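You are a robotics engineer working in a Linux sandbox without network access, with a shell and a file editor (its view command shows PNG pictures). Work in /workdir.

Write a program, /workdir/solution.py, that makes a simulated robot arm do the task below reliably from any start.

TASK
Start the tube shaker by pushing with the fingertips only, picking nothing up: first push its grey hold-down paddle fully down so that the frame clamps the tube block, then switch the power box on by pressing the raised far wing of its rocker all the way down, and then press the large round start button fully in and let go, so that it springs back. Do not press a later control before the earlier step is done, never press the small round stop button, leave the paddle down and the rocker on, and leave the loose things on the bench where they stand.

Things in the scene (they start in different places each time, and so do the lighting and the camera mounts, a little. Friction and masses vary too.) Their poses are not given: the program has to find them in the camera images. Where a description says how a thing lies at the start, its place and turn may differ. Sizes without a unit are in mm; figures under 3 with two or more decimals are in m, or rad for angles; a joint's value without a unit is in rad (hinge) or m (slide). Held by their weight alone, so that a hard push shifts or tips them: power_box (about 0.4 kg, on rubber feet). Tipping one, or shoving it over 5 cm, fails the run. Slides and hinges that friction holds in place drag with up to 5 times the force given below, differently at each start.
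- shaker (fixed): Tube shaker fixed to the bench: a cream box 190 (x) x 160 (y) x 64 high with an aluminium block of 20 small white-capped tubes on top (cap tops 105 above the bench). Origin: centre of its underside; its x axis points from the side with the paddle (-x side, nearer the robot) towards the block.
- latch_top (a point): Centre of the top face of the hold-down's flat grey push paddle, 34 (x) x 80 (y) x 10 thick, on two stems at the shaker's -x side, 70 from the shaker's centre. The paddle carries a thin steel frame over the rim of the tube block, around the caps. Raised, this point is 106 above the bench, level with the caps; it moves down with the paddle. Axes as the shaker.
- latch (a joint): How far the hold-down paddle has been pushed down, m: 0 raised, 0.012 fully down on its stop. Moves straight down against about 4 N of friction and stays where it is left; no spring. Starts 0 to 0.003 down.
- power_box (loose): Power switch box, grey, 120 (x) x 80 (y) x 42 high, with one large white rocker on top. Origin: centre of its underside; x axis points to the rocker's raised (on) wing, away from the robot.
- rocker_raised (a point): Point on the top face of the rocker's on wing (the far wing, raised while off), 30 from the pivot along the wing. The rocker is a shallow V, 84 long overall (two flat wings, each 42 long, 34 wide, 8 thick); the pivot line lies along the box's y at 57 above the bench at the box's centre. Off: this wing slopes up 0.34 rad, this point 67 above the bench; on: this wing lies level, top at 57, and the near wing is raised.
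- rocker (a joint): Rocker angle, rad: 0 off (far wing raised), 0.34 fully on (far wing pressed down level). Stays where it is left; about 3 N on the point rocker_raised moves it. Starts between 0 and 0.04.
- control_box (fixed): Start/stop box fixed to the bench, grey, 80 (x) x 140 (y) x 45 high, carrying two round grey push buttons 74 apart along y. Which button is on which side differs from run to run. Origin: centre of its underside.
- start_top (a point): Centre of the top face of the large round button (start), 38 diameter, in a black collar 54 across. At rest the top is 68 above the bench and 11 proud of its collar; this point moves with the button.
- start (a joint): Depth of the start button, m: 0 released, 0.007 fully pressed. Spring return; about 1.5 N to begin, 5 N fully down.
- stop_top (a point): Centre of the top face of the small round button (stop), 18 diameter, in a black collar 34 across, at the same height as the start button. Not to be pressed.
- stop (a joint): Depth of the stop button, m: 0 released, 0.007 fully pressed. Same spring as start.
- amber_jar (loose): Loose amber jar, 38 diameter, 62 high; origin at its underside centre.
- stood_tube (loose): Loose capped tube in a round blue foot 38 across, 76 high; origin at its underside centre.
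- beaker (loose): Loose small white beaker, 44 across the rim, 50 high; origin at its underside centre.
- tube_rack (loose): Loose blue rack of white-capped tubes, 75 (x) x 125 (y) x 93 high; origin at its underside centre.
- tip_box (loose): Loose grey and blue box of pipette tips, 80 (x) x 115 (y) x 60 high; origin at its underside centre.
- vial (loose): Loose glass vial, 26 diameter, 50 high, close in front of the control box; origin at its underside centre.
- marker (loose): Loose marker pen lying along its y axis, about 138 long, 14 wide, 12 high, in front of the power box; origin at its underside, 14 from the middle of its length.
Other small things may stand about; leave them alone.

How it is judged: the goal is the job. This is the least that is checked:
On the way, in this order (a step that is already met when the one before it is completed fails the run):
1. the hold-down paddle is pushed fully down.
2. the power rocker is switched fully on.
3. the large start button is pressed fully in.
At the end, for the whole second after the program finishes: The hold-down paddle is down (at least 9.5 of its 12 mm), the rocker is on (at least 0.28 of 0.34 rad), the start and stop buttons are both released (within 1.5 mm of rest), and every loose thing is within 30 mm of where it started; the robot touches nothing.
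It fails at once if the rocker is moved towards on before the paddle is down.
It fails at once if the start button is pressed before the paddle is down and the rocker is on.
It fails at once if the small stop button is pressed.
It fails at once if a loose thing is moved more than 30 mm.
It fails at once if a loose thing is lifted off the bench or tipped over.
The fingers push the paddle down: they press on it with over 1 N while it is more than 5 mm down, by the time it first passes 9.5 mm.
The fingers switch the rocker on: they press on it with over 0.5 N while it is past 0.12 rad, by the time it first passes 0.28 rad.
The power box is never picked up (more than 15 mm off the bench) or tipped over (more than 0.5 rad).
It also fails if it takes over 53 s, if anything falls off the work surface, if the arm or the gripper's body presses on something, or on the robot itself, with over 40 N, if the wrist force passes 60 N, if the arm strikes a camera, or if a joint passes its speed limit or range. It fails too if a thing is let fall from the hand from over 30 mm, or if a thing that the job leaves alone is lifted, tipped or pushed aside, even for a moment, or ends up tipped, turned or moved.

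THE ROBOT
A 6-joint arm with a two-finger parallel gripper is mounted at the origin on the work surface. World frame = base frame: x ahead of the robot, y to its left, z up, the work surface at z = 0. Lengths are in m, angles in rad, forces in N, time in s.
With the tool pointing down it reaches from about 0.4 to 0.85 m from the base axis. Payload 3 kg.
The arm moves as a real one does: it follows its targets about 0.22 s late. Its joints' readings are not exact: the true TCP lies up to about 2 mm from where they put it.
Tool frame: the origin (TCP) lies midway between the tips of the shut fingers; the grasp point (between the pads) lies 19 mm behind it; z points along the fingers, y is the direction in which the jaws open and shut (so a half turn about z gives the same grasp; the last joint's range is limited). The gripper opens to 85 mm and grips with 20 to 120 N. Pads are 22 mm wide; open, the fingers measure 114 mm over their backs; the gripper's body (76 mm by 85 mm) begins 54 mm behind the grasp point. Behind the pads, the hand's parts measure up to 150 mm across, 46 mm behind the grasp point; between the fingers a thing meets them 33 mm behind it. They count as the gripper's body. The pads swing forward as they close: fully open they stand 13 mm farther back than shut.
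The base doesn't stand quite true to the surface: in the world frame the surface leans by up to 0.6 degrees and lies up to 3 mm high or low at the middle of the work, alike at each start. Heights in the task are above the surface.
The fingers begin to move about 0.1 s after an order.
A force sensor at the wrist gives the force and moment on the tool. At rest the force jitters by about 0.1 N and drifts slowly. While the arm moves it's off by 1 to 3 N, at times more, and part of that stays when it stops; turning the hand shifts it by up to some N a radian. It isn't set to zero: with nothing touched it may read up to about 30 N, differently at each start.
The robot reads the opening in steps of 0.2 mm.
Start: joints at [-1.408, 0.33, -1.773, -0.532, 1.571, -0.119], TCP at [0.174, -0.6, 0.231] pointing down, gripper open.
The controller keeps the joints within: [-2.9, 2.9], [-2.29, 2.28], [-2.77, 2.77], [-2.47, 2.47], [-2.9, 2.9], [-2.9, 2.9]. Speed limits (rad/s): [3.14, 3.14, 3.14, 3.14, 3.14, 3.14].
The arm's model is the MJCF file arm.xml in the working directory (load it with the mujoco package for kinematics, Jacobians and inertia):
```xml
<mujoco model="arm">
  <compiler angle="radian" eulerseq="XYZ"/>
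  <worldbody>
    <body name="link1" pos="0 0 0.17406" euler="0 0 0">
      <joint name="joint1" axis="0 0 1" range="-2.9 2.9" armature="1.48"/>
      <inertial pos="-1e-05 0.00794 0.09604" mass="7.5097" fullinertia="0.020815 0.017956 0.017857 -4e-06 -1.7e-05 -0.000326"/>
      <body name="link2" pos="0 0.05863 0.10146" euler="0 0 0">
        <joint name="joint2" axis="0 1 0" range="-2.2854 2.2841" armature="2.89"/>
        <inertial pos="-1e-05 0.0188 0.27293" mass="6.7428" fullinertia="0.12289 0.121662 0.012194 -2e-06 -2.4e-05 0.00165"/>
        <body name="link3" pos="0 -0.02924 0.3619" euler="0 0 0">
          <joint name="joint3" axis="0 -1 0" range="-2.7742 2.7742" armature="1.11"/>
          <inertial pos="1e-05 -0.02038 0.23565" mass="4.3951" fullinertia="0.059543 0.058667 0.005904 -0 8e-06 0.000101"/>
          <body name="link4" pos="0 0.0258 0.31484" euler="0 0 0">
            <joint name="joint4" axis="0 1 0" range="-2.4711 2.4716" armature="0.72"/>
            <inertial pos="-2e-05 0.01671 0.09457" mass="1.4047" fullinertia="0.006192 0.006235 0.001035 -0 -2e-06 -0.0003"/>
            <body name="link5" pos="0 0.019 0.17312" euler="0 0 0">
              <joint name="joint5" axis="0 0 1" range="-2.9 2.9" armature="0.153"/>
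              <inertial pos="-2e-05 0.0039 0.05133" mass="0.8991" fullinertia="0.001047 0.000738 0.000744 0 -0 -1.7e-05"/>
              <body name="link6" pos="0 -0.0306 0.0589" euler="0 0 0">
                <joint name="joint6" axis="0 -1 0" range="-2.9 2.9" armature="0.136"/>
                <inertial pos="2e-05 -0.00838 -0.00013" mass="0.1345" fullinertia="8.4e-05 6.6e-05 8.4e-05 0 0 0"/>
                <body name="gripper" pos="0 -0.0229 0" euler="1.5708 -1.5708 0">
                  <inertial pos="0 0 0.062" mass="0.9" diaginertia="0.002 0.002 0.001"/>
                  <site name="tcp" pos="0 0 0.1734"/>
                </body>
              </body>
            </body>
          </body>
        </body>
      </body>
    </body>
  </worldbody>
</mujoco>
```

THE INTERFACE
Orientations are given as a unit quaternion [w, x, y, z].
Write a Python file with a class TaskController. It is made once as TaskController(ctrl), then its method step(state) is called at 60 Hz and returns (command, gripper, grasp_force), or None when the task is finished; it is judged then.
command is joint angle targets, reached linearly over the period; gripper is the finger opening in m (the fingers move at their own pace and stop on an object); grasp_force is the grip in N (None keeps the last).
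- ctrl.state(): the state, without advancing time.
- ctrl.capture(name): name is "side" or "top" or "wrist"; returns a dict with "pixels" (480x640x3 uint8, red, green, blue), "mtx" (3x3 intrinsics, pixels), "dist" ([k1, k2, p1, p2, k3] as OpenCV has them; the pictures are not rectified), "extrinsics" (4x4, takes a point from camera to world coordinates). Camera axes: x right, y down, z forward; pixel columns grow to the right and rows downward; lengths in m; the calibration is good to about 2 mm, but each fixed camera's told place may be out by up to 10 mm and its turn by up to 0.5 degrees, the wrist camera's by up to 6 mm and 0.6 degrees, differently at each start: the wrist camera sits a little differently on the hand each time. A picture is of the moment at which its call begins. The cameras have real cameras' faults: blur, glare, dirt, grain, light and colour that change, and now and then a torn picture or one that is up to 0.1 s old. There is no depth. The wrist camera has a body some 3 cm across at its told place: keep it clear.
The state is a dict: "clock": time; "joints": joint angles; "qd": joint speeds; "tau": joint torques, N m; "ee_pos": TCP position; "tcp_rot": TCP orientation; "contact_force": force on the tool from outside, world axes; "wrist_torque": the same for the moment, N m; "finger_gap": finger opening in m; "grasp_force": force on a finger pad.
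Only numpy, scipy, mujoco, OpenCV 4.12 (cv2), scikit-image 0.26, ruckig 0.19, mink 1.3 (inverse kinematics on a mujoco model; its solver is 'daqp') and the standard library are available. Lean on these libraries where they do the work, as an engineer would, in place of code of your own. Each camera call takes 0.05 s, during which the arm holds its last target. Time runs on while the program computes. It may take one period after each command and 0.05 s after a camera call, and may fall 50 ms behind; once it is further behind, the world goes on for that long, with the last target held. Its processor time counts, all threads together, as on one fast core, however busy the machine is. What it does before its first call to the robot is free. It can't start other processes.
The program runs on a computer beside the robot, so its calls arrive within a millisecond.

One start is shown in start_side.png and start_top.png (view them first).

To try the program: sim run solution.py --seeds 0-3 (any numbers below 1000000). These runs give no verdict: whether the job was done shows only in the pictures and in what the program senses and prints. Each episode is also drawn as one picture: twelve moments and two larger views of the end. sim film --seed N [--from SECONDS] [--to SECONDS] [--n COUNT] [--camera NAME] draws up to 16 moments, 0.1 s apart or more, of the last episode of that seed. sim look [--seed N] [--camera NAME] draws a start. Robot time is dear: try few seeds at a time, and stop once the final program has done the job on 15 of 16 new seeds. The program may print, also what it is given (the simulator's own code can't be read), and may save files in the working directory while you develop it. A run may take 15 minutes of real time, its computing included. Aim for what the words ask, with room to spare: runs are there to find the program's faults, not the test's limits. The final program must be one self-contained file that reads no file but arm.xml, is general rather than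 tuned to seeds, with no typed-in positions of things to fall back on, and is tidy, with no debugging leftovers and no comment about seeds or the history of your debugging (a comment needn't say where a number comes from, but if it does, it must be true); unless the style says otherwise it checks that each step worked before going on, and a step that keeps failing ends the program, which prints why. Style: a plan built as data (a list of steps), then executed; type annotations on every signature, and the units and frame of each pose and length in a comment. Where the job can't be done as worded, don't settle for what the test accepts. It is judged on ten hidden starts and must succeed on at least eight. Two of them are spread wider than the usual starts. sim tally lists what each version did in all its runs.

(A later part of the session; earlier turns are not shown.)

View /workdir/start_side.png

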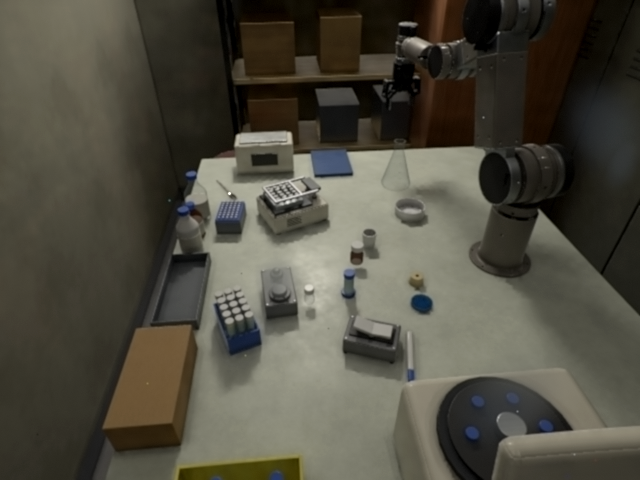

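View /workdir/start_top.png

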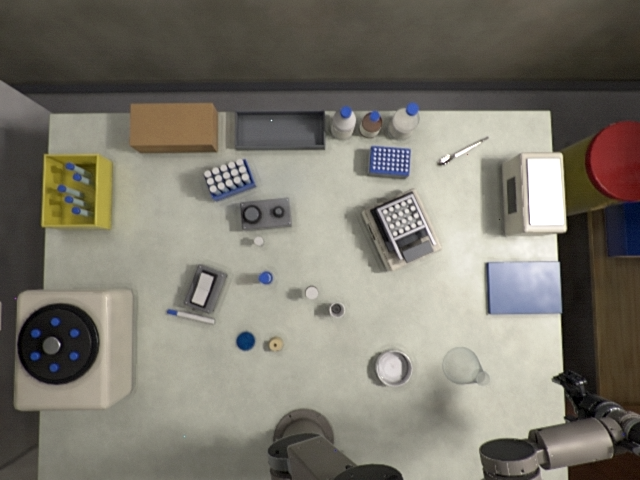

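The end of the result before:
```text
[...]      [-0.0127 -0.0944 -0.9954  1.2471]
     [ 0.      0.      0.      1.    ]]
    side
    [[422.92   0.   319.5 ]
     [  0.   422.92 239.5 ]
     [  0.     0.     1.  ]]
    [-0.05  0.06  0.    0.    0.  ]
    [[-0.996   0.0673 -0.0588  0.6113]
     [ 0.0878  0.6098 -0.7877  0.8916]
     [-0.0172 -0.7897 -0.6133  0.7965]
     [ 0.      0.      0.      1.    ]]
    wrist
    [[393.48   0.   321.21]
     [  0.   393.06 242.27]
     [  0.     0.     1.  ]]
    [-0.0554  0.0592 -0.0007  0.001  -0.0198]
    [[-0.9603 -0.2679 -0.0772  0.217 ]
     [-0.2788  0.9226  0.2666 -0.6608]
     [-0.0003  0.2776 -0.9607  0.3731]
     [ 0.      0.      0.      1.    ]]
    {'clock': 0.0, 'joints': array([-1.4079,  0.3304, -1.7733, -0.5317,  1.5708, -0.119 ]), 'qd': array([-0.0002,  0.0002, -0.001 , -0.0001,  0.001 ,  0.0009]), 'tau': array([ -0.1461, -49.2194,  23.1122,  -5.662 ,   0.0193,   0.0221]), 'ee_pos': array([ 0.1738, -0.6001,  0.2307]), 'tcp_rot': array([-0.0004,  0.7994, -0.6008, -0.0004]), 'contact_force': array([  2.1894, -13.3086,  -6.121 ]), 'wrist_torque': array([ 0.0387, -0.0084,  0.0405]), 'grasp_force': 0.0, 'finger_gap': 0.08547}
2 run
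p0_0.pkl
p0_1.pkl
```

```bash
cd /workdir; cat > dev/a.py <<'E'
import pickle,numpy as np,cv2,mujoco
from scipy.spatial.transform import Rotation as R
np.set_printoptions(precision=4,suppress=True)
d=pickle.load(open('dev/data/p0_0.pkl','rb'))
st=d['state']; T=np.eye(4); T[:3,:3]=R.from_quat(st['tcp_rot'],scalar_first=True).as_matrix(); T[:3,3]=st['ee_pos']
print(T); print(np.linalg.inv(T)@d['wrist']['extrinsics'])
m=mujoco.MjModel.from_xml_path('arm.xml'); da=mujoco.MjData(m); da.qpos[:]=st['joints']; mujoco.mj_kinematics(m,da); print(da.site_xpos, da.site_xmat.reshape(3,3))
im=d['top']['pixels'][130:340,160:460]
cv2.imwrite('dev/v.png',cv2.resize(im[...,::-1],None,fx=4,fy=4,interpolation=cv2.INTER_CUBIC))
E
python dev/a.py; ls pics
```

View /workdir/dev/v.png

```text
[[ 0.2782 -0.9605 -0.0002  0.1738]
 [-0.9605 -0.2782  0.0012 -0.6001]
 [-0.0012 -0.0002 -1.      0.2307]
 [ 0.      0.      0.      1.    ]]
[[ 0.0007 -0.961  -0.2764  0.0701]
 [ 1.      0.0007  0.0001 -0.0246]
 [ 0.0001 -0.2764  0.961  -0.1424]
 [ 0.      0.      0.      1.    ]]
[[ 0.1738 -0.6001  0.2307]] [[ 0.2782 -0.9605 -0.0002]
 [-0.9605 -0.2782  0.0012]
 [-0.0012 -0.0002 -1.    ]]
look_1.png
look_2.png
look_3.png
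look_4.png
```

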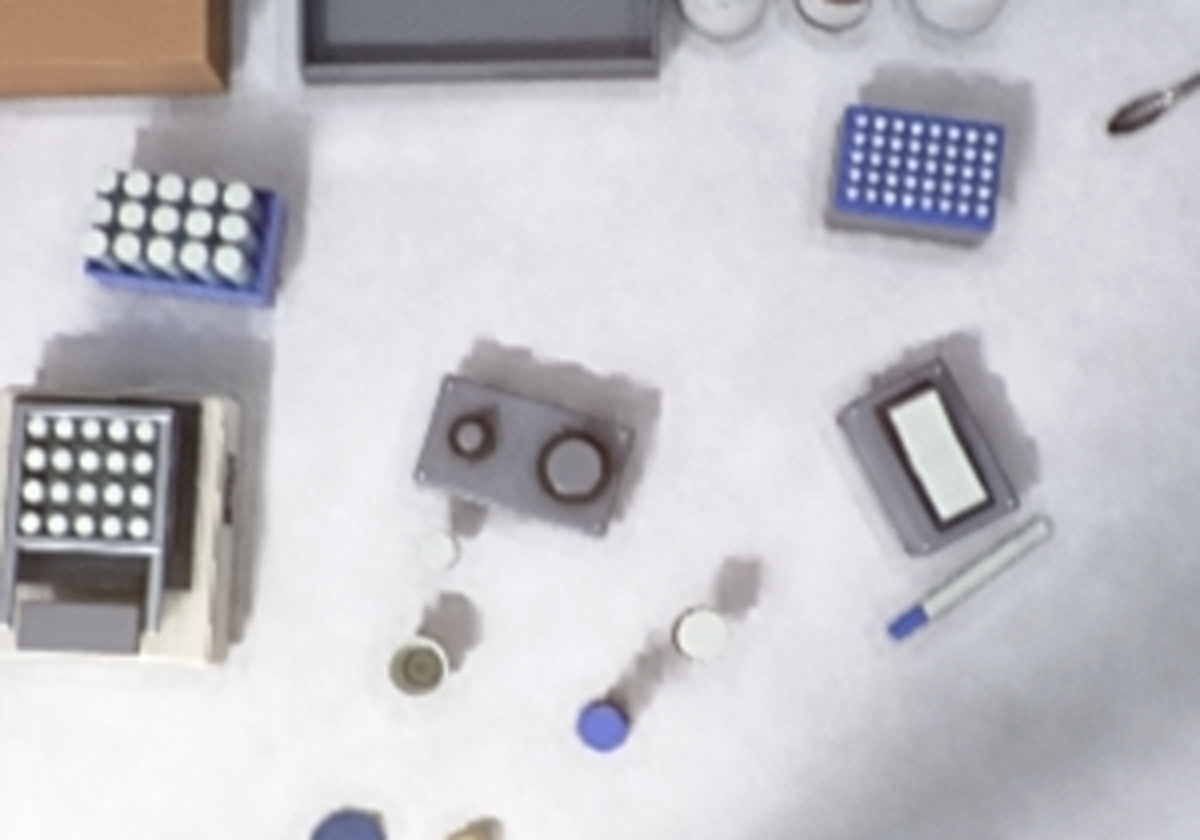

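```bash
cd /workdir; mkdir -p dev/looks; for s in $(seq 100 139); do f=$(sim look --seed $s --camera top | awk '{print $2}'); mv $f dev/looks/top_$s.png; done
cat > dev/a.py <<'E'
import cv2,numpy as np,glob
fs=sorted(glob.glob('dev/looks/top_*.png'))
ims=[cv2.imread(f)[120:360,130:490] for f in fs]
for k in range(2):
    cv2.imwrite(f'dev/v{k}.png',np.vstack([np.hstack(ims[20*k+4*i:20*k+4*i+4]) for i in range(5)]))
E
python dev/a.py
```

View /workdir/dev/v0.png

View /workdir/dev/v1.png

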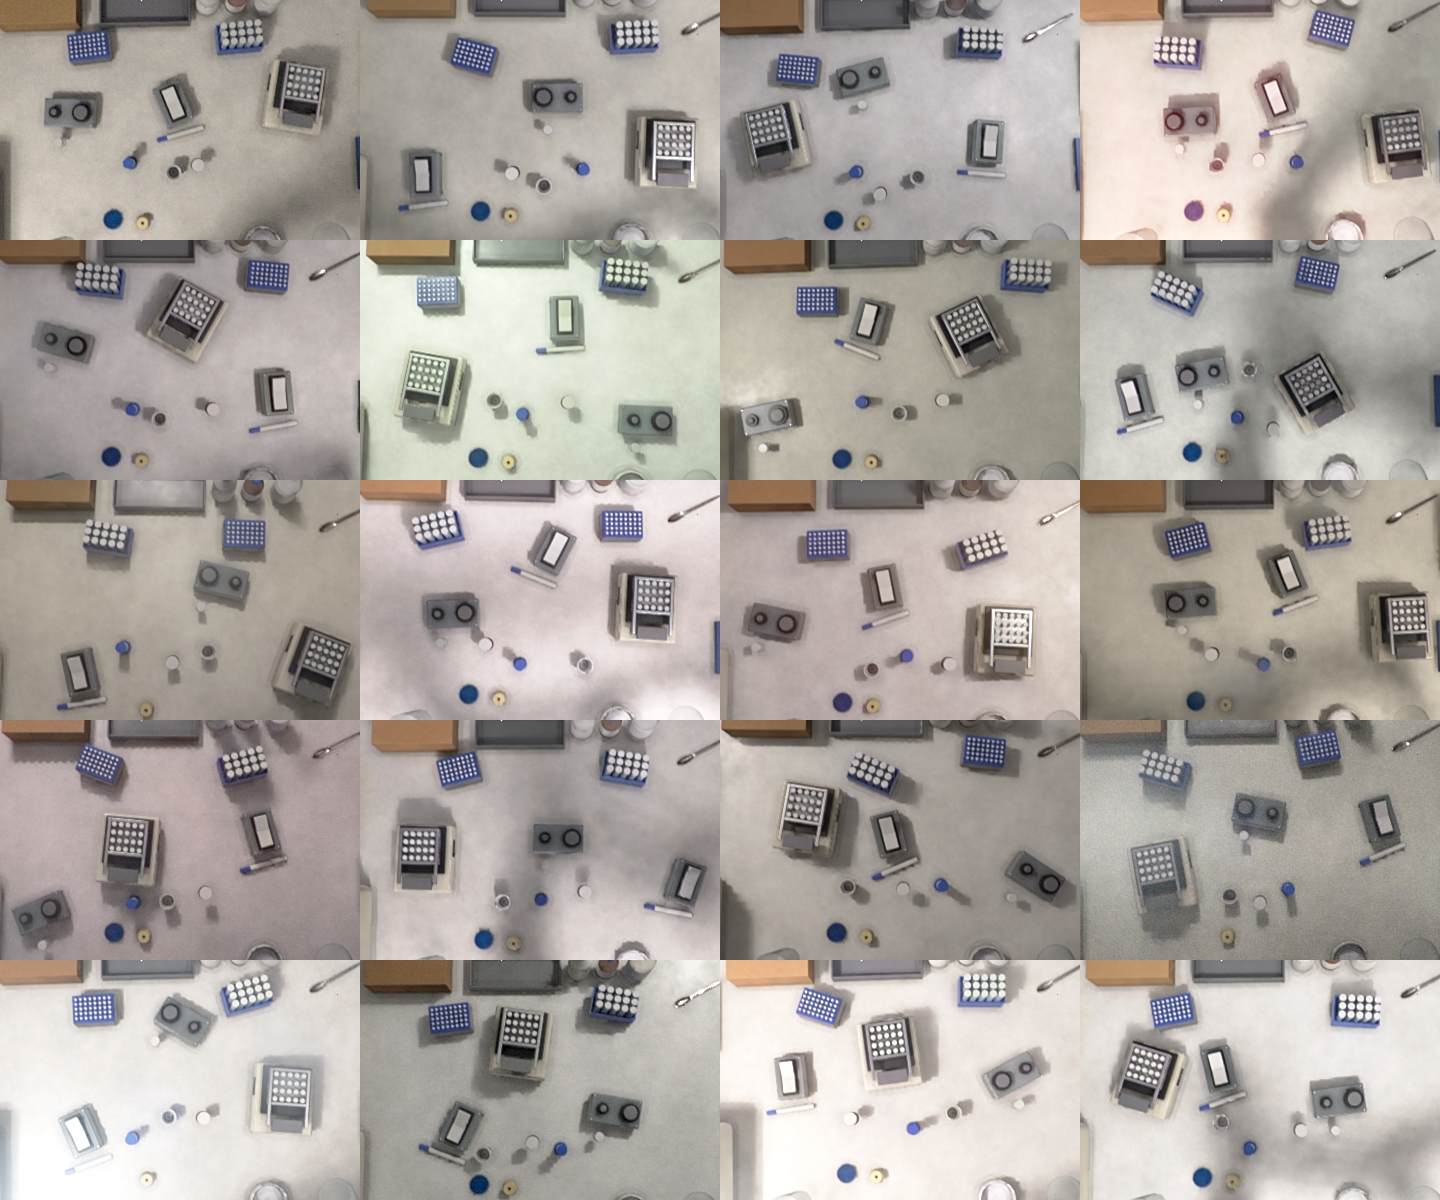

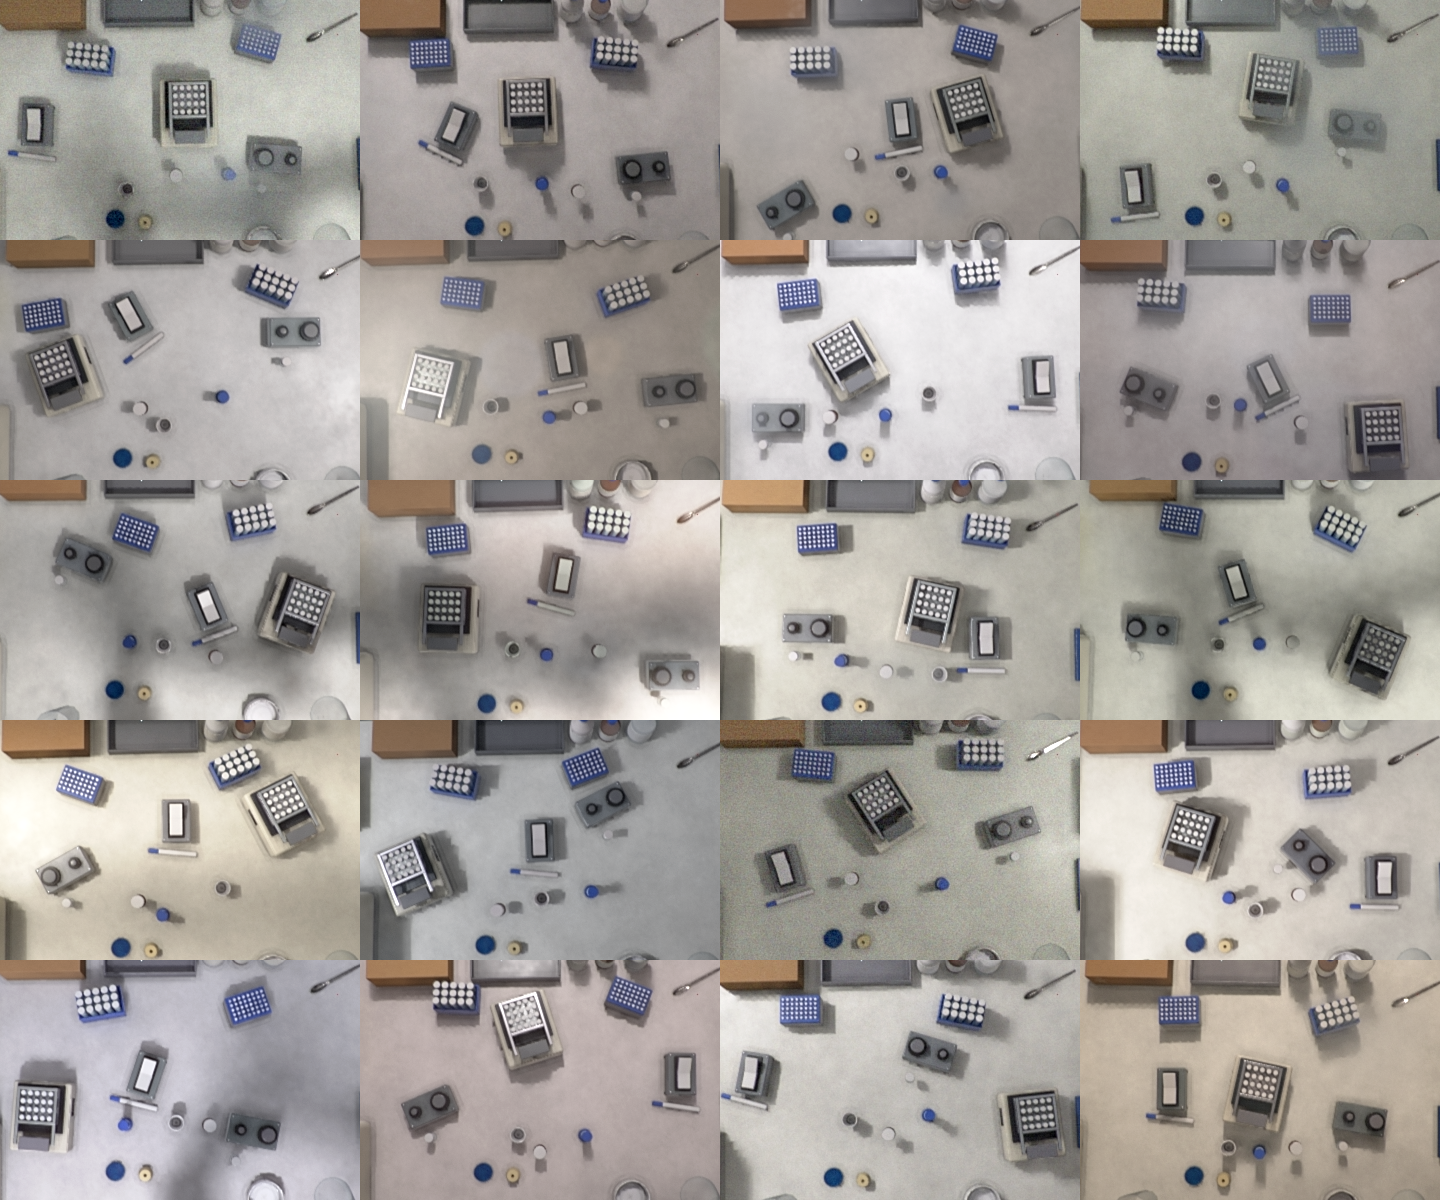

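```bash
cd /workdir; cat > dev/base.py <<'E'
import numpy as np, mujoco, mink, ruckig, cv2, pickle, os, time
from scipy.spatial.transform import Rotation as R
DT=1/60
class Arm:
    def __init__(s):
        s.m=mujoco.MjModel.from_xml_path('arm.xml'); s.cfg=mink.Configuration(s.m)
        s.task=mink.FrameTask('tcp','site',1.0,0.3,lm_damping=1e-6)
        s.lim=[mink.ConfigurationLimit(s.m)]
    def ik(s,p,q):
        s.cfg.update(q)
        rot=R.from_euler('z',p[3])*R.from_euler('x',np.pi)
        s.task.set_target(mink.SE3.from_rotation_and_translation(mink.SO3(rot.as_quat(scalar_first=True)),np.array(p[:3])))
        for _ in range(2):
            s.cfg.integrate_inplace(mink.solve_ik(s.cfg,[s.task],1.0,'daqp',1e-9,limits=s.lim),1.0)
        return s.cfg.q.copy()
def back(cam,px,z):
    n=cv2.undistortPoints(np.array([[px]],float),cam['mtx'],cam['dist'])[0,0]
    E=cam['extrinsics']; d=E[:3,:3]@np.r_[n,1]; return E[:3,3]+d*(z-E[2,3])/d[2]
E
cat > dev/probe1.py <<'E'
exec(open('dev/base.py').read())
class TaskController:
    def __init__(s,c):
        s.arm=Arm(); s.c=c; s.g=s.run(); s.log=[]
    def step(s,st):
        s.st=st; s.log.append((st,getattr(s,'p',None)))
        q=next(s.g,None)
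        return None if q is None else (q,0.0,40.)
    def move(s,goal):
        o=ruckig.Ruckig(4,DT); i=ruckig.InputParameter(4); t=ruckig.Trajectory(4)
        i.current_position=list(s.p); i.target_position=list(goal)
        i.max_velocity=[.5,.5,.4,1.5]; i.max_acceleration=[1.2,1.2,1.2,4]; i.max_jerk=[6,6,6,20]
        i.synchronization=ruckig.Synchronization.Phase
        o.calculate(i,t)
        for k in range(1,int(np.ceil(t.duration/DT))+1):
            s.p=np.array(t.at_time(min(k*DT,t.duration))[0]); s.q=s.arm.ik(s.p,s.q); yield s.q
    def wait(s,t):
        for _ in range(int(t/DT)): yield s.q
    def run(s):
        st=s.st; s.q=st['joints'].copy(); M=R.from_quat(st['tcp_rot'],scalar_first=True).as_matrix()
        s.p=np.r_[st['ee_pos'],np.arctan2(M[1,0],M[0,0])]
        top=s.c.capture('top'); out=[]
        yield from s.move(s.p+[0,0,.08,0])
        first=True
        for px,z in (((391,243),.06),((291,242),.06),((182,258),.1)):
            c=back(top,px,z)
            if first: yield from s.move([c[0]-.06,c[1],.31,0]); first=False
            for yaw,h in ((0,.2),(0.9,.2),(-0.9,.2),(0,.15)):
                yield from s.move([c[0]-.05*np.cos(yaw),c[1]-.05*np.sin(yaw),h+z-.06,yaw])
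                yield from s.wait(.6)
                out.append((s.c.capture('wrist'),s.st))
            yield from s.move([*s.p[:2],.24,0])
        pickle.dump((top,out,s.log),open('dev/data/p1.pkl','wb'))
E
sim run dev/probe1.py --seeds 1
cat > dev/a.py <<'E'
import pickle,numpy as np,cv2
top,out,log=pickle.load(open('dev/data/p1.pkl','rb'))
ims=[c['pixels'][...,::-1] for c,s in out]
for k in range(3):
    cv2.imwrite(f'dev/v{k}.png',np.vstack([np.hstack(ims[4*k+2*i:4*k+2*i+2]) for i in range(2)]))
E
python dev/a.py
```

View /workdir/dev/v0.png

View /workdir/dev/v1.png

View /workdir/dev/v2.png

```text
seed 1: ran (29.28 s)
  peaks (forces smoothed over 0.04 s; joint_speed as a share of its limit): {'wrist_N': 1.81, 'joint_speed': 0.52}
seed 1 drawn, picture: /workdir/pics/film_3_1.png
1 run
```

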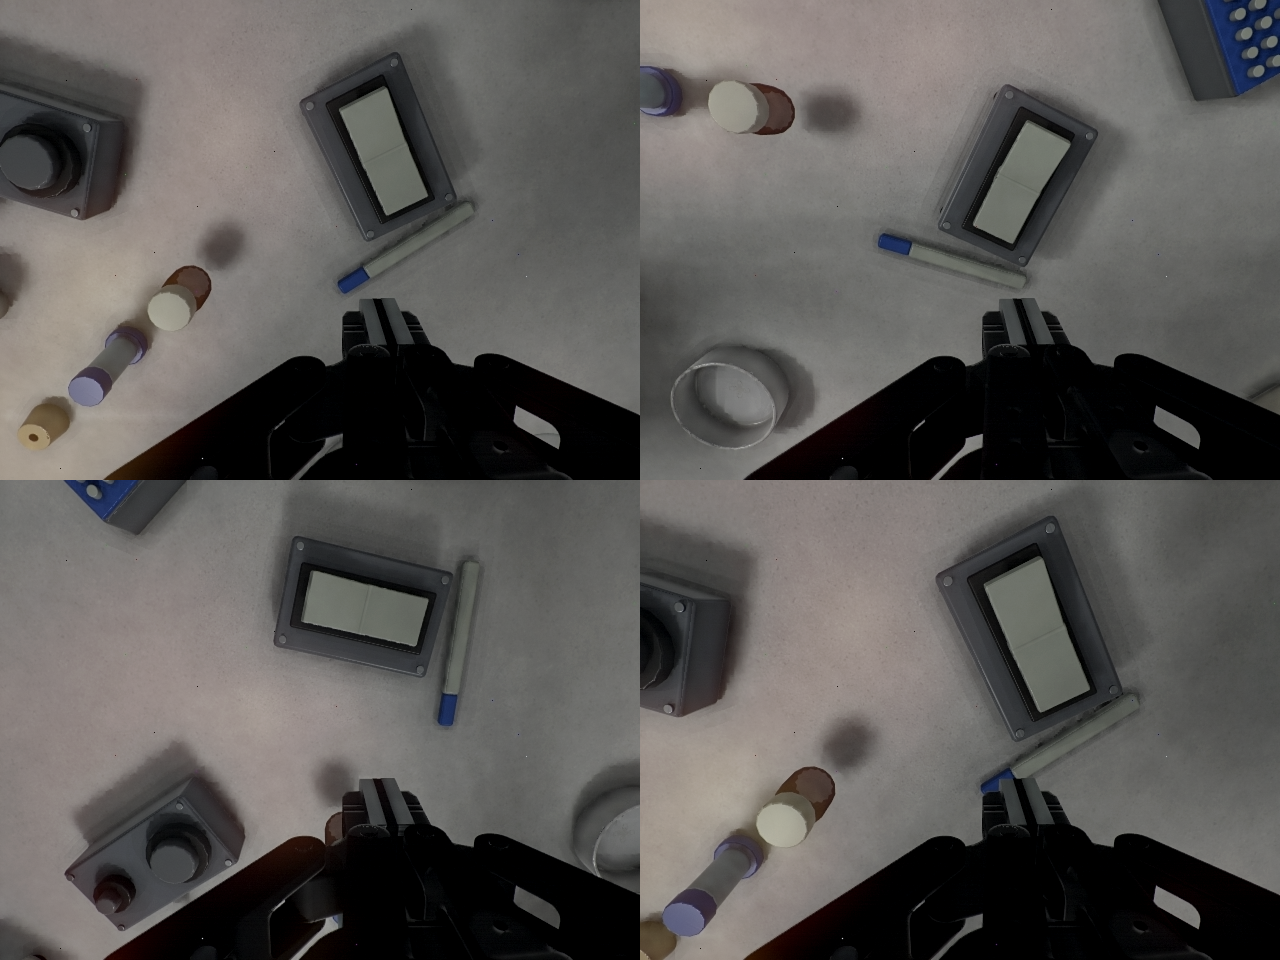

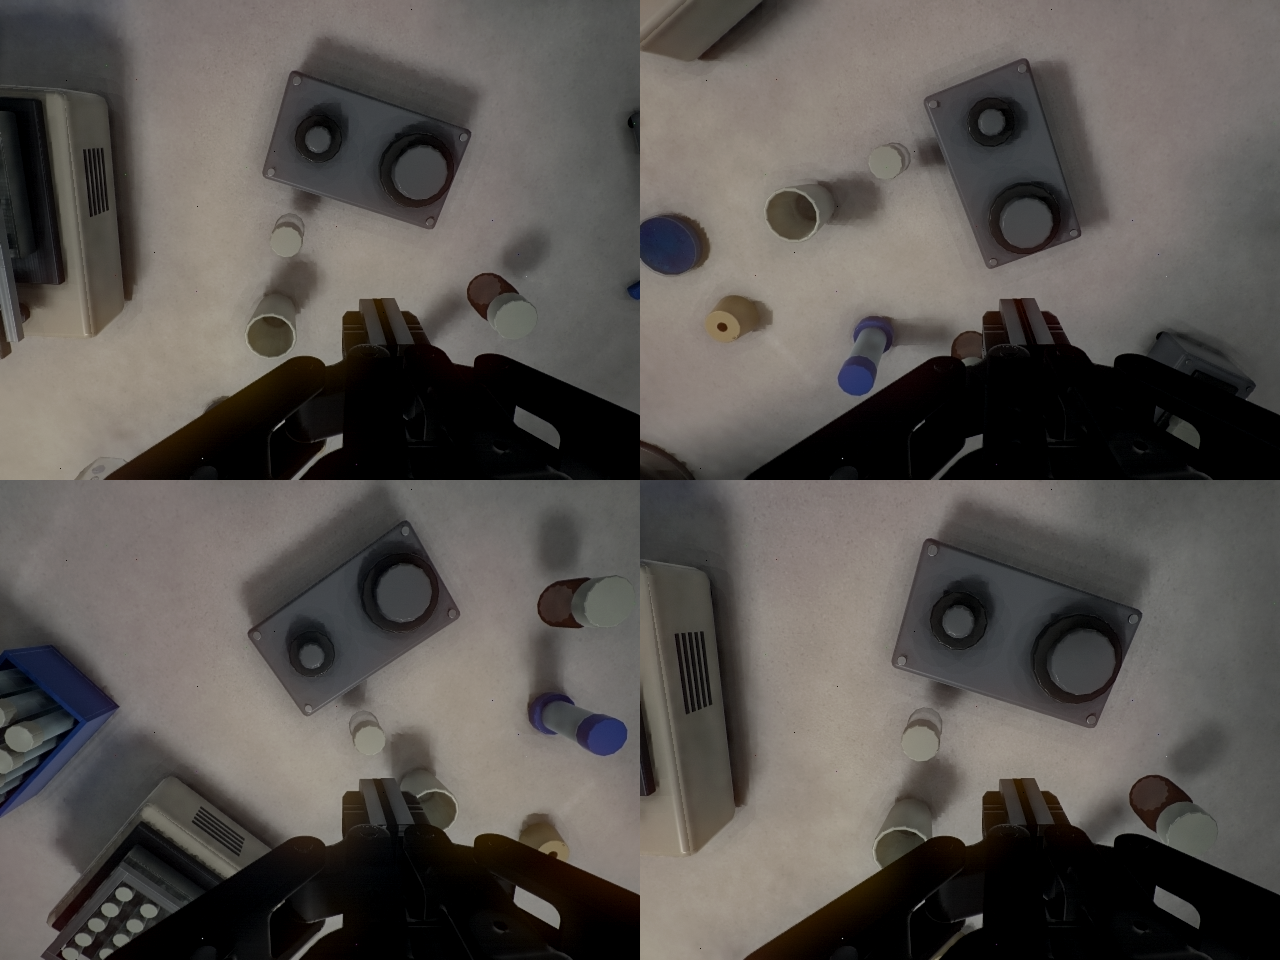

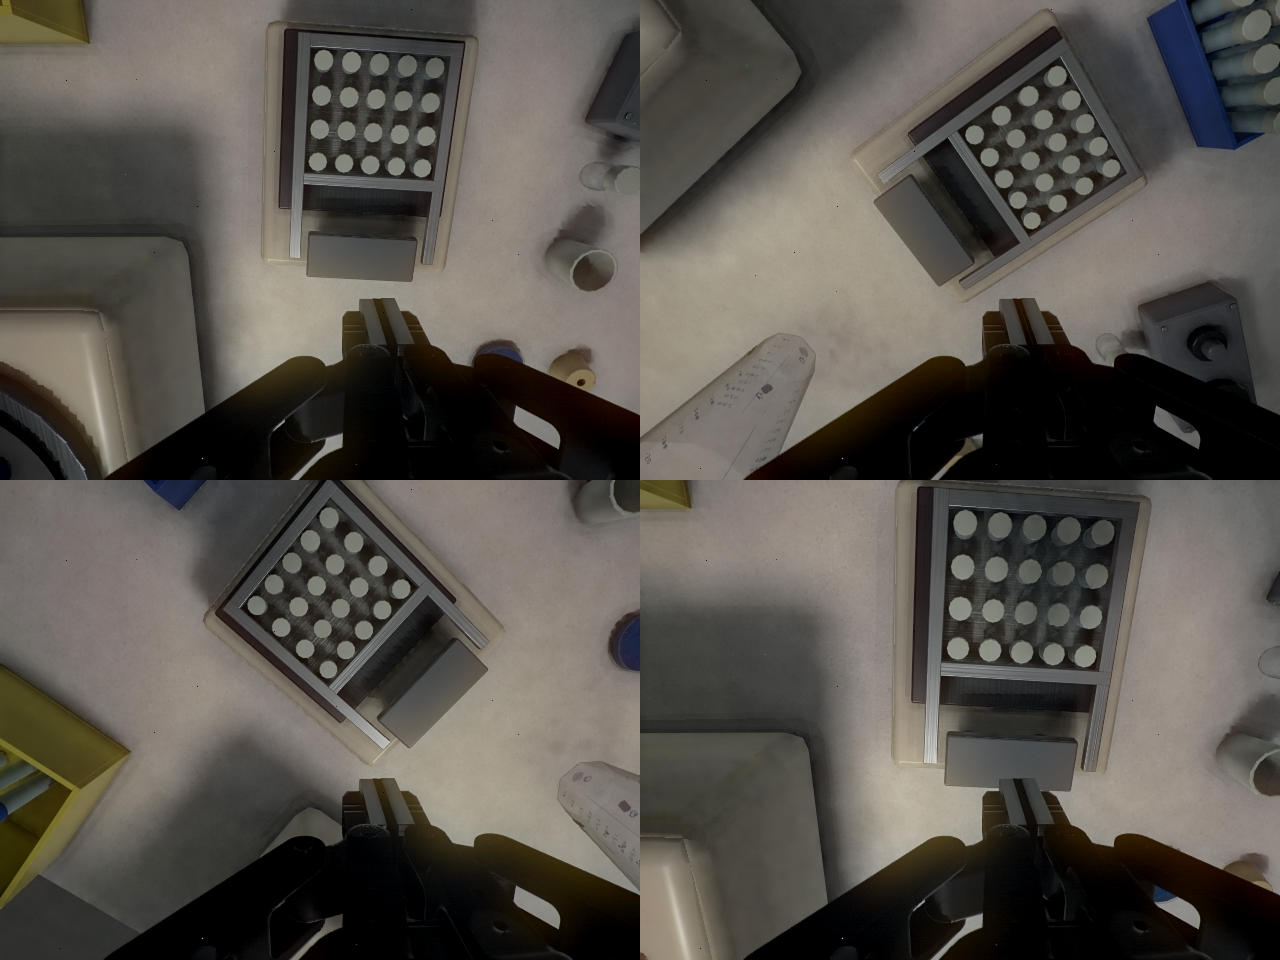

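```bash
cd /workdir; cat > dev/a.py <<'E'
exec(open('dev/base.py').read())
top,out,log=pickle.load(open('dev/data/p1.pkl','rb'))
def ortho(cam,c,yaw,z,half=.11,res=.00025):
    n=int(2*half/res); g=(n/2-.5-np.arange(n))*res
    X,Y=np.meshgrid(g,g,indexing='ij')
    P=np.stack([c[0]+X*np.cos(yaw)-Y*np.sin(yaw),c[1]+X*np.sin(yaw)+Y*np.cos(yaw),X*0+z],-1).reshape(-1,3)
    E=np.linalg.inv(cam['extrinsics']); uv=cv2.projectPoints(P,cv2.Rodrigues(E[:3,:3])[0],E[:3,3],cam['mtx'],cam['dist'])[0].reshape(n,n,2).astype('f4')
    im=cv2.remap(cam['pixels'][...,::-1].copy(),uv,None,cv2.INTER_CUBIC)
    im=cv2.convertScaleAbs(im,alpha=1.6)
    for k in range(0,n,40): cv2.line(im,(k,0),(k,8),(0,0,255)); cv2.line(im,(0,k),(8,k),(0,0,255))
    return im
np.set_printoptions(precision=4,suppress=True)
cam=out[8][0]
import skimage
g=cv2.cvtColor(cam['pixels'],cv2.COLOR_RGB2GRAY)
caps=[(324,60),(352,61),(381,63),(409,66),(435,68),(322,96),(349,97),(376,99),(403,101),(430,103),(320,129),(346,130),(373,132),(400,134),(426,136),(318,161),(345,163),(371,165),(397,166),(422,168)]
P=np.array([back(cam,p,.105) for p in caps]); c=P.mean(0); print(c)
d=P[:5].mean(0)-P[15:].mean(0); yaw=np.arctan2(d[1],d[0]); print(yaw)
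Rm=R.from_euler('z',yaw).as_matrix(); print((P-c)@Rm*1000)
pad=np.array([back(cam,p,.105) for p in ((309,233),(417,238),(413,282),(306,276))]); print((pad-c)@Rm*1000)
a=ortho(cam,c-Rm@[.03,0,0],yaw,.105)
cam=out[7][0]; s=back(cam,(1083-640,661-480),.068); t=back(cam,(957-640,620-480),.068); print(s,t,np.linalg.norm(s-t))
d=t-s; b=ortho(cam,(s+t)/2,np.arctan2(d[1],d[0])-np.pi/2,.057)
cam=out[3][0]; s=back(cam,(1037-640,640-480),.057); t=back(cam,(1062-640,703-480),.057); d=s-t
cc=ortho(cam,s,np.arctan2(d[1],d[0]),.057)
cv2.imwrite('dev/v0.png',a);cv2.imwrite('dev/v1.png',np.hstack([b[200:-200,100:-100],cc[200:-200,200:-200]]))
d=pickle.load(open('dev/data/p0_0.pkl','rb'))
cv2.imwrite('dev/v2.png',np.hstack([cv2.resize(d[k]['pixels'][...,::-1],None,fx=1.5,fy=1.5) for k in('top','side')]))
P=np.array([np.r_[s['clock'],s['ee_pos'],p[:3],s['contact_force']] for s,p in log if p is not None])
for c,s in out:
    i=np.argmin(abs(P[:,0]-s['clock'])); print(P[i,0],(P[i,1:4]-P[i,4:7])*1e3,P[i,7:],s['finger_gap'],s['joints'])
E
python dev/a.py
```

View /workdir/dev/v0.png

View /workdir/dev/v1.png

View /workdir/dev/v2.png

View /workdir/pics/film_3_1.png

```text
[0.5328 0.3194 0.105 ]
-0.06298971287670484
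[[ 32.6561  36.6536   0.    ]
 [ 33.2182  18.3623   0.    ]
 [ 33.2528  -0.673    0.    ]
 [ 32.6686 -19.196    0.    ]
 [ 32.6244 -36.4196   0.    ]
 [ 10.2893  36.5047   0.    ]
 [ 10.8079  18.4864   0.    ]
 [ 10.7276   0.3742   0.    ]
 [ 10.6773 -17.8083   0.    ]
 [ 10.6521 -36.0757   0.    ]
 [-11.0703  36.4806   0.    ]
 [-10.5986  18.7768   0.    ]
 [-10.7112   0.2964   0.    ]
 [-10.796  -18.2614   0.    ]
 [-10.9045 -36.2283   0.    ]
 [-32.6085  36.5041   0.    ]
 [-32.7809  17.6913   0.    ]
 [-32.9754  -0.4874   0.    ]
 [-32.4631 -18.6678   0.    ]
 [-32.6661 -36.3129   0.    ]]
[[ -84.6401   39.8625    0.    ]
 [ -83.378   -39.3747    0.    ]
 [-117.9948  -40.9133    0.    ]
 [-118.2358   40.2789    0.    ]]
[ 0.5361 -0.0018  0.068 ] [0.5586 0.0701 0.068 ] 0.07534135192263874
3.7167 [ 0.1839 -0.1476  0.3627] [ 3.7286 -8.0384 -6.1075] 0.0 [-0.5814  0.1699 -2.1103 -0.71    1.5708 -0.582 ]
5.55 [ 0.0249  0.3153 -0.1386] [ 0.8427 -5.204  -5.9929] 0.0 [-0.6202  0.2536 -2.0019 -0.6849  1.5708 -1.5201]
7.9833 [-0.0065 -0.3085 -0.1409] [  3.3766 -12.2054  -6.0116] 0.0 [-0.5006  0.1759 -2.1036 -0.708   1.5708  0.3994]
9.8167 [0.1907 0.2225 0.3462] [ 3.8295 -7.8531 -5.8939] 0.0 [-0.5808  0.2878 -2.1769 -0.8946  1.5708 -0.5808]
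12.4333 [ 0.0409 -0.1419  0.1984] [ 3.7274 -8.268  -5.9578] 0.0 [-0.0639  0.0642 -2.2351 -0.7287  1.5708 -0.0639]
14.2667 [-0.1134  0.2676 -0.1141] [ 0.898  -5.2495 -6.0852] 0.0 [-0.1374  0.109  -2.1858 -0.7244  1.5708 -1.0374]
16.7 [ 0.042  -0.2525  0.0029] [  3.1462 -11.9357  -6.0743] 0.0 [ 0.0148  0.1257 -2.1654 -0.7203  1.5708  0.9147]
18.5333 [0.166  0.2544 0.1514] [ 3.7631 -7.8953 -5.7435] 0.0 [-0.0631  0.1984 -2.3071 -0.9347  1.5708 -0.0631]
21.1833 [ 0.0702 -0.1398  0.14  ] [ 3.7315 -8.2197 -6.2151] 0.0 [ 0.4979  0.1577 -1.9683 -0.5555  1.5708  0.4979]
23.0167 [-0.5325  0.0722 -0.6762] [ 1.0071 -4.9235 -6.0143] 0.0 [ 0.4201  0.1428 -1.9864 -0.5554  1.5708 -0.4799]
25.45 [ 0.1116 -0.2704  0.171 ] [  3.5501 -12.1197  -5.9988] 0.0 [ 0.5404  0.2554 -1.844  -0.5293  1.5708  1.4403]
27.2833 [-0.1053  0.2752 -0.2689] [ 3.6116 -8.1179 -6.1291] 0.0 [ 0.4987  0.2501 -2.048  -0.7265  1.5708  0.4987]
```

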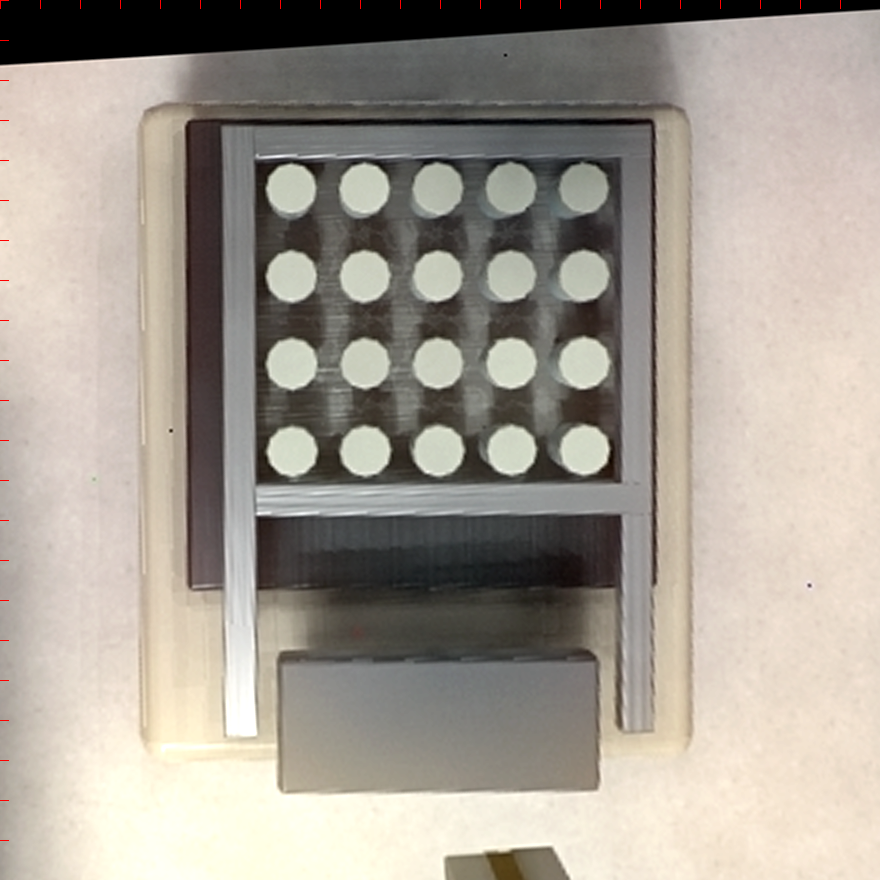

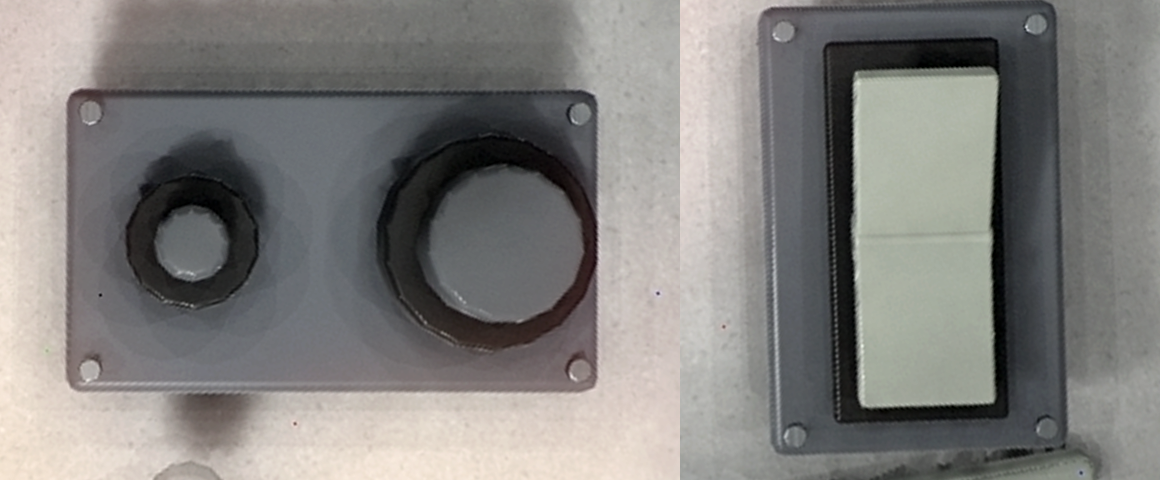

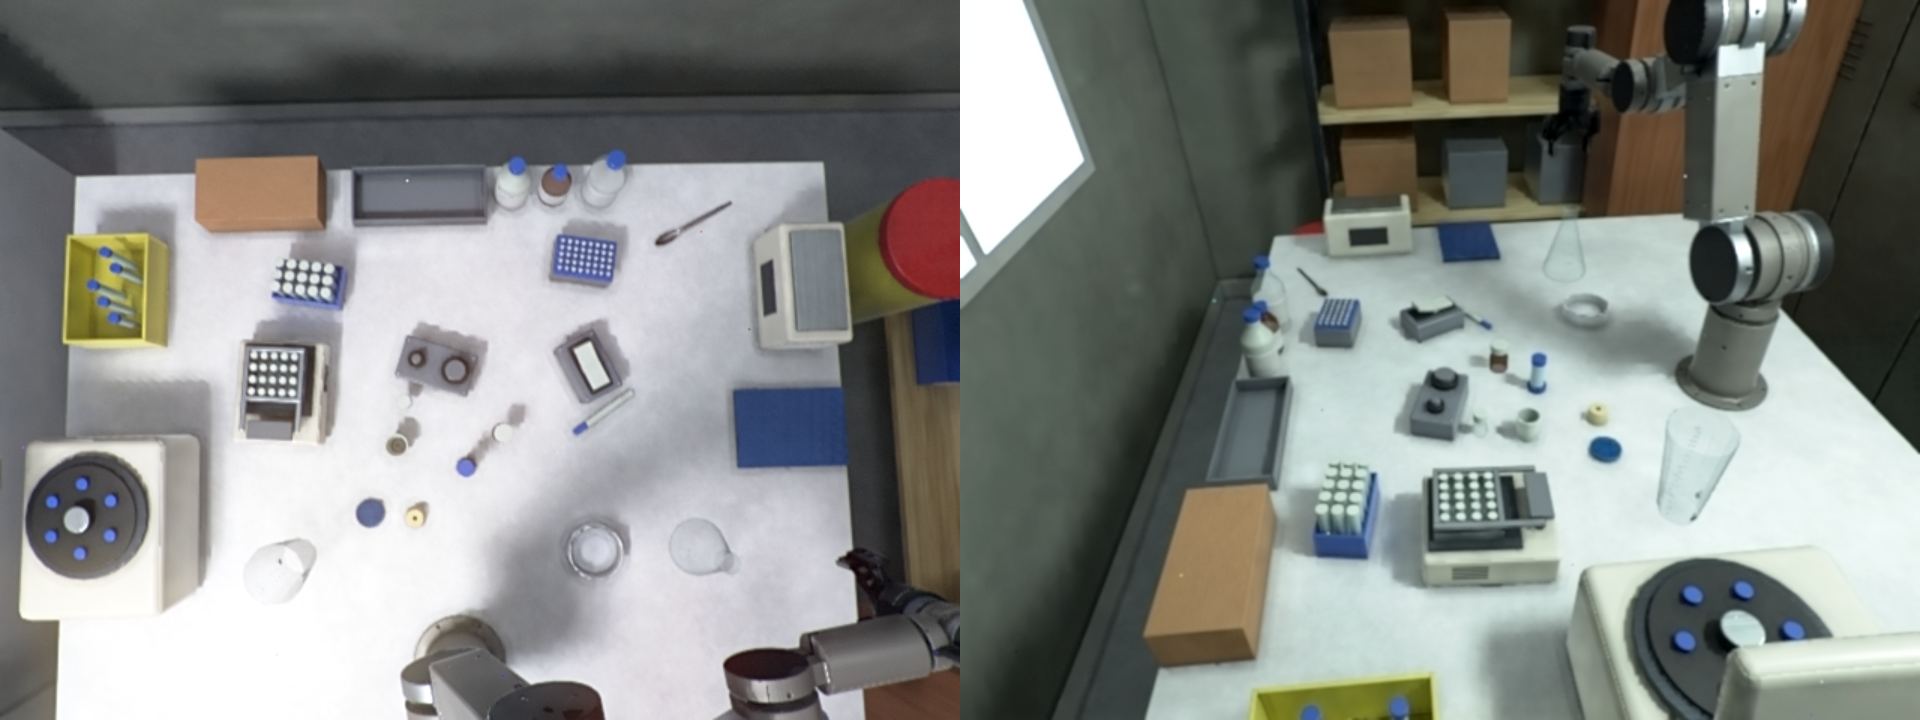

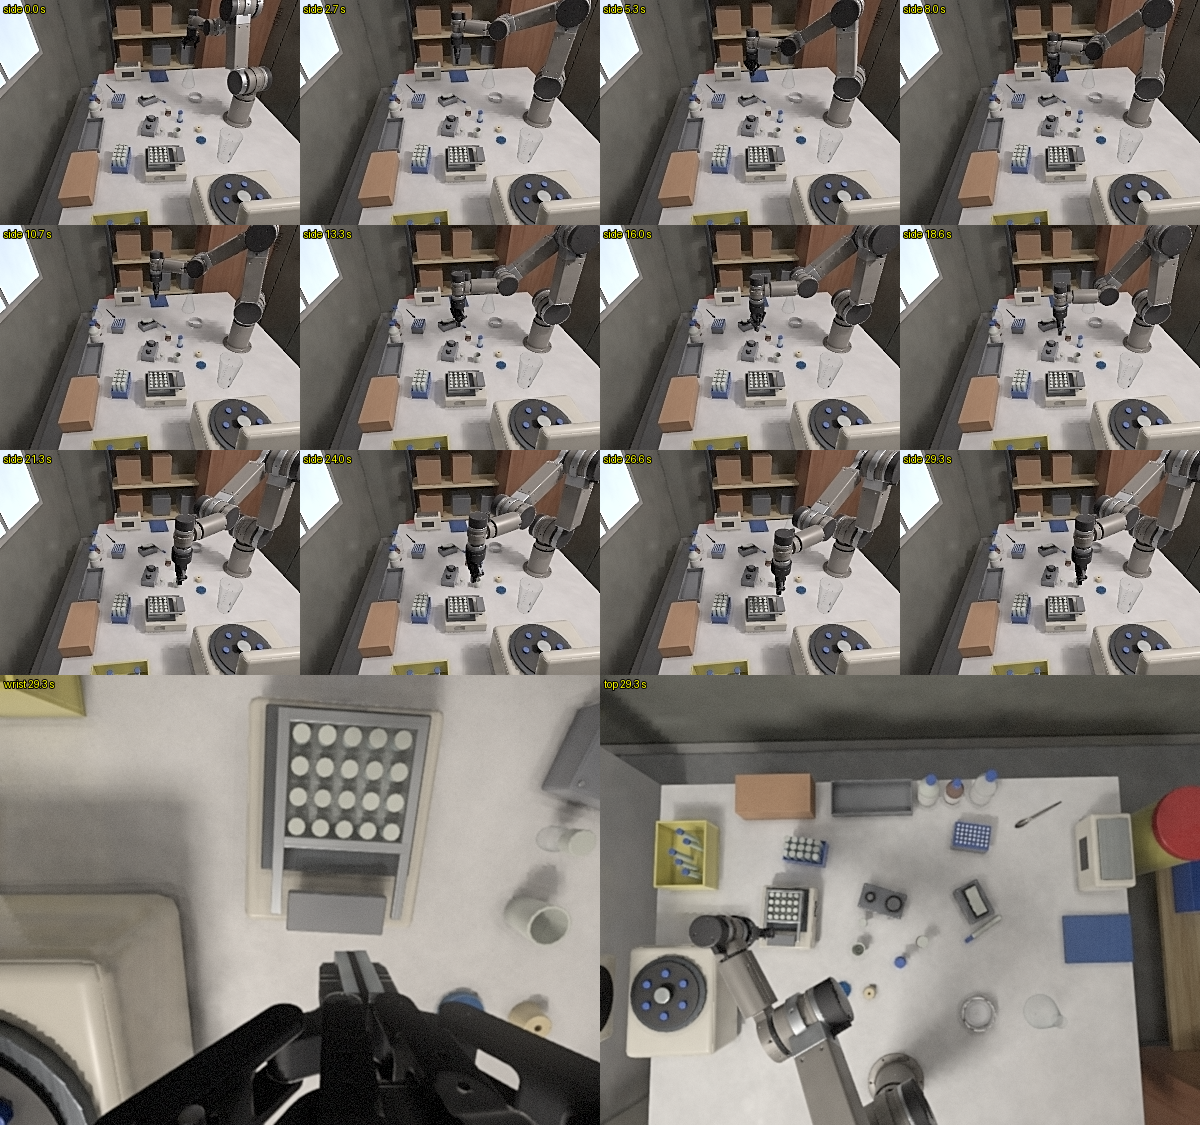

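```bash
cd /workdir; cat > dev/a.py <<'E'
exec(open('dev/base.py').read())
np.set_printoptions(precision=3,suppress=True)
d=pickle.load(open('dev/data/p0_0.pkl','rb'))
def tri(a,b):
    A=np.zeros((3,3));B=np.zeros(3)
    for cam,p in ((d['top'],np.array(a)/1.5),(d['side'],(np.array(b)-[960,0])/1.5)):
        o=cam['extrinsics'][:3,3]; v=back(cam,p,0)-o; v/=np.linalg.norm(v); M=np.eye(3)-np.outer(v,v); A+=M;B+=M@o
    return np.linalg.solve(A,B)
print('cyl',tri((272,575),(1702,432)))
print('flask',tri((730,565),(1572,212)))
print('centri corner',tri((163,442),(1585,572)),tri((160,612),(1822,550)),'knob',tri((76,520),(1742,630)))
print('base',back(d['top'],(199/1.5,437/1.5),0.02))
print('bottle',tri((517,165),(1252,315)))
for p in ((130+785-720,120+205),(130+48,120+915-720),(130+1035-720,120+875-720),(130+1375-1080,120+440-240),(130+185,120+55)): print(back(d['top'],p,.05))
E
python dev/a.py
```

```text
cyl [0.201 0.304 0.182]
flask [ 0.197 -0.432  0.168]
centri corner [0.416 0.493 0.168] [0.138 0.493 0.168] knob [0.298 0.604 0.22 ]
base [0.416 0.497 0.02 ]
bottle [ 0.88  -0.107  0.151]
[0.322 0.31  0.05 ]
[0.35  0.357 0.05 ]
[ 0.445 -0.377  0.05 ]
[ 0.324 -0.317  0.05 ]
[ 0.732 -0.027  0.05 ]
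```

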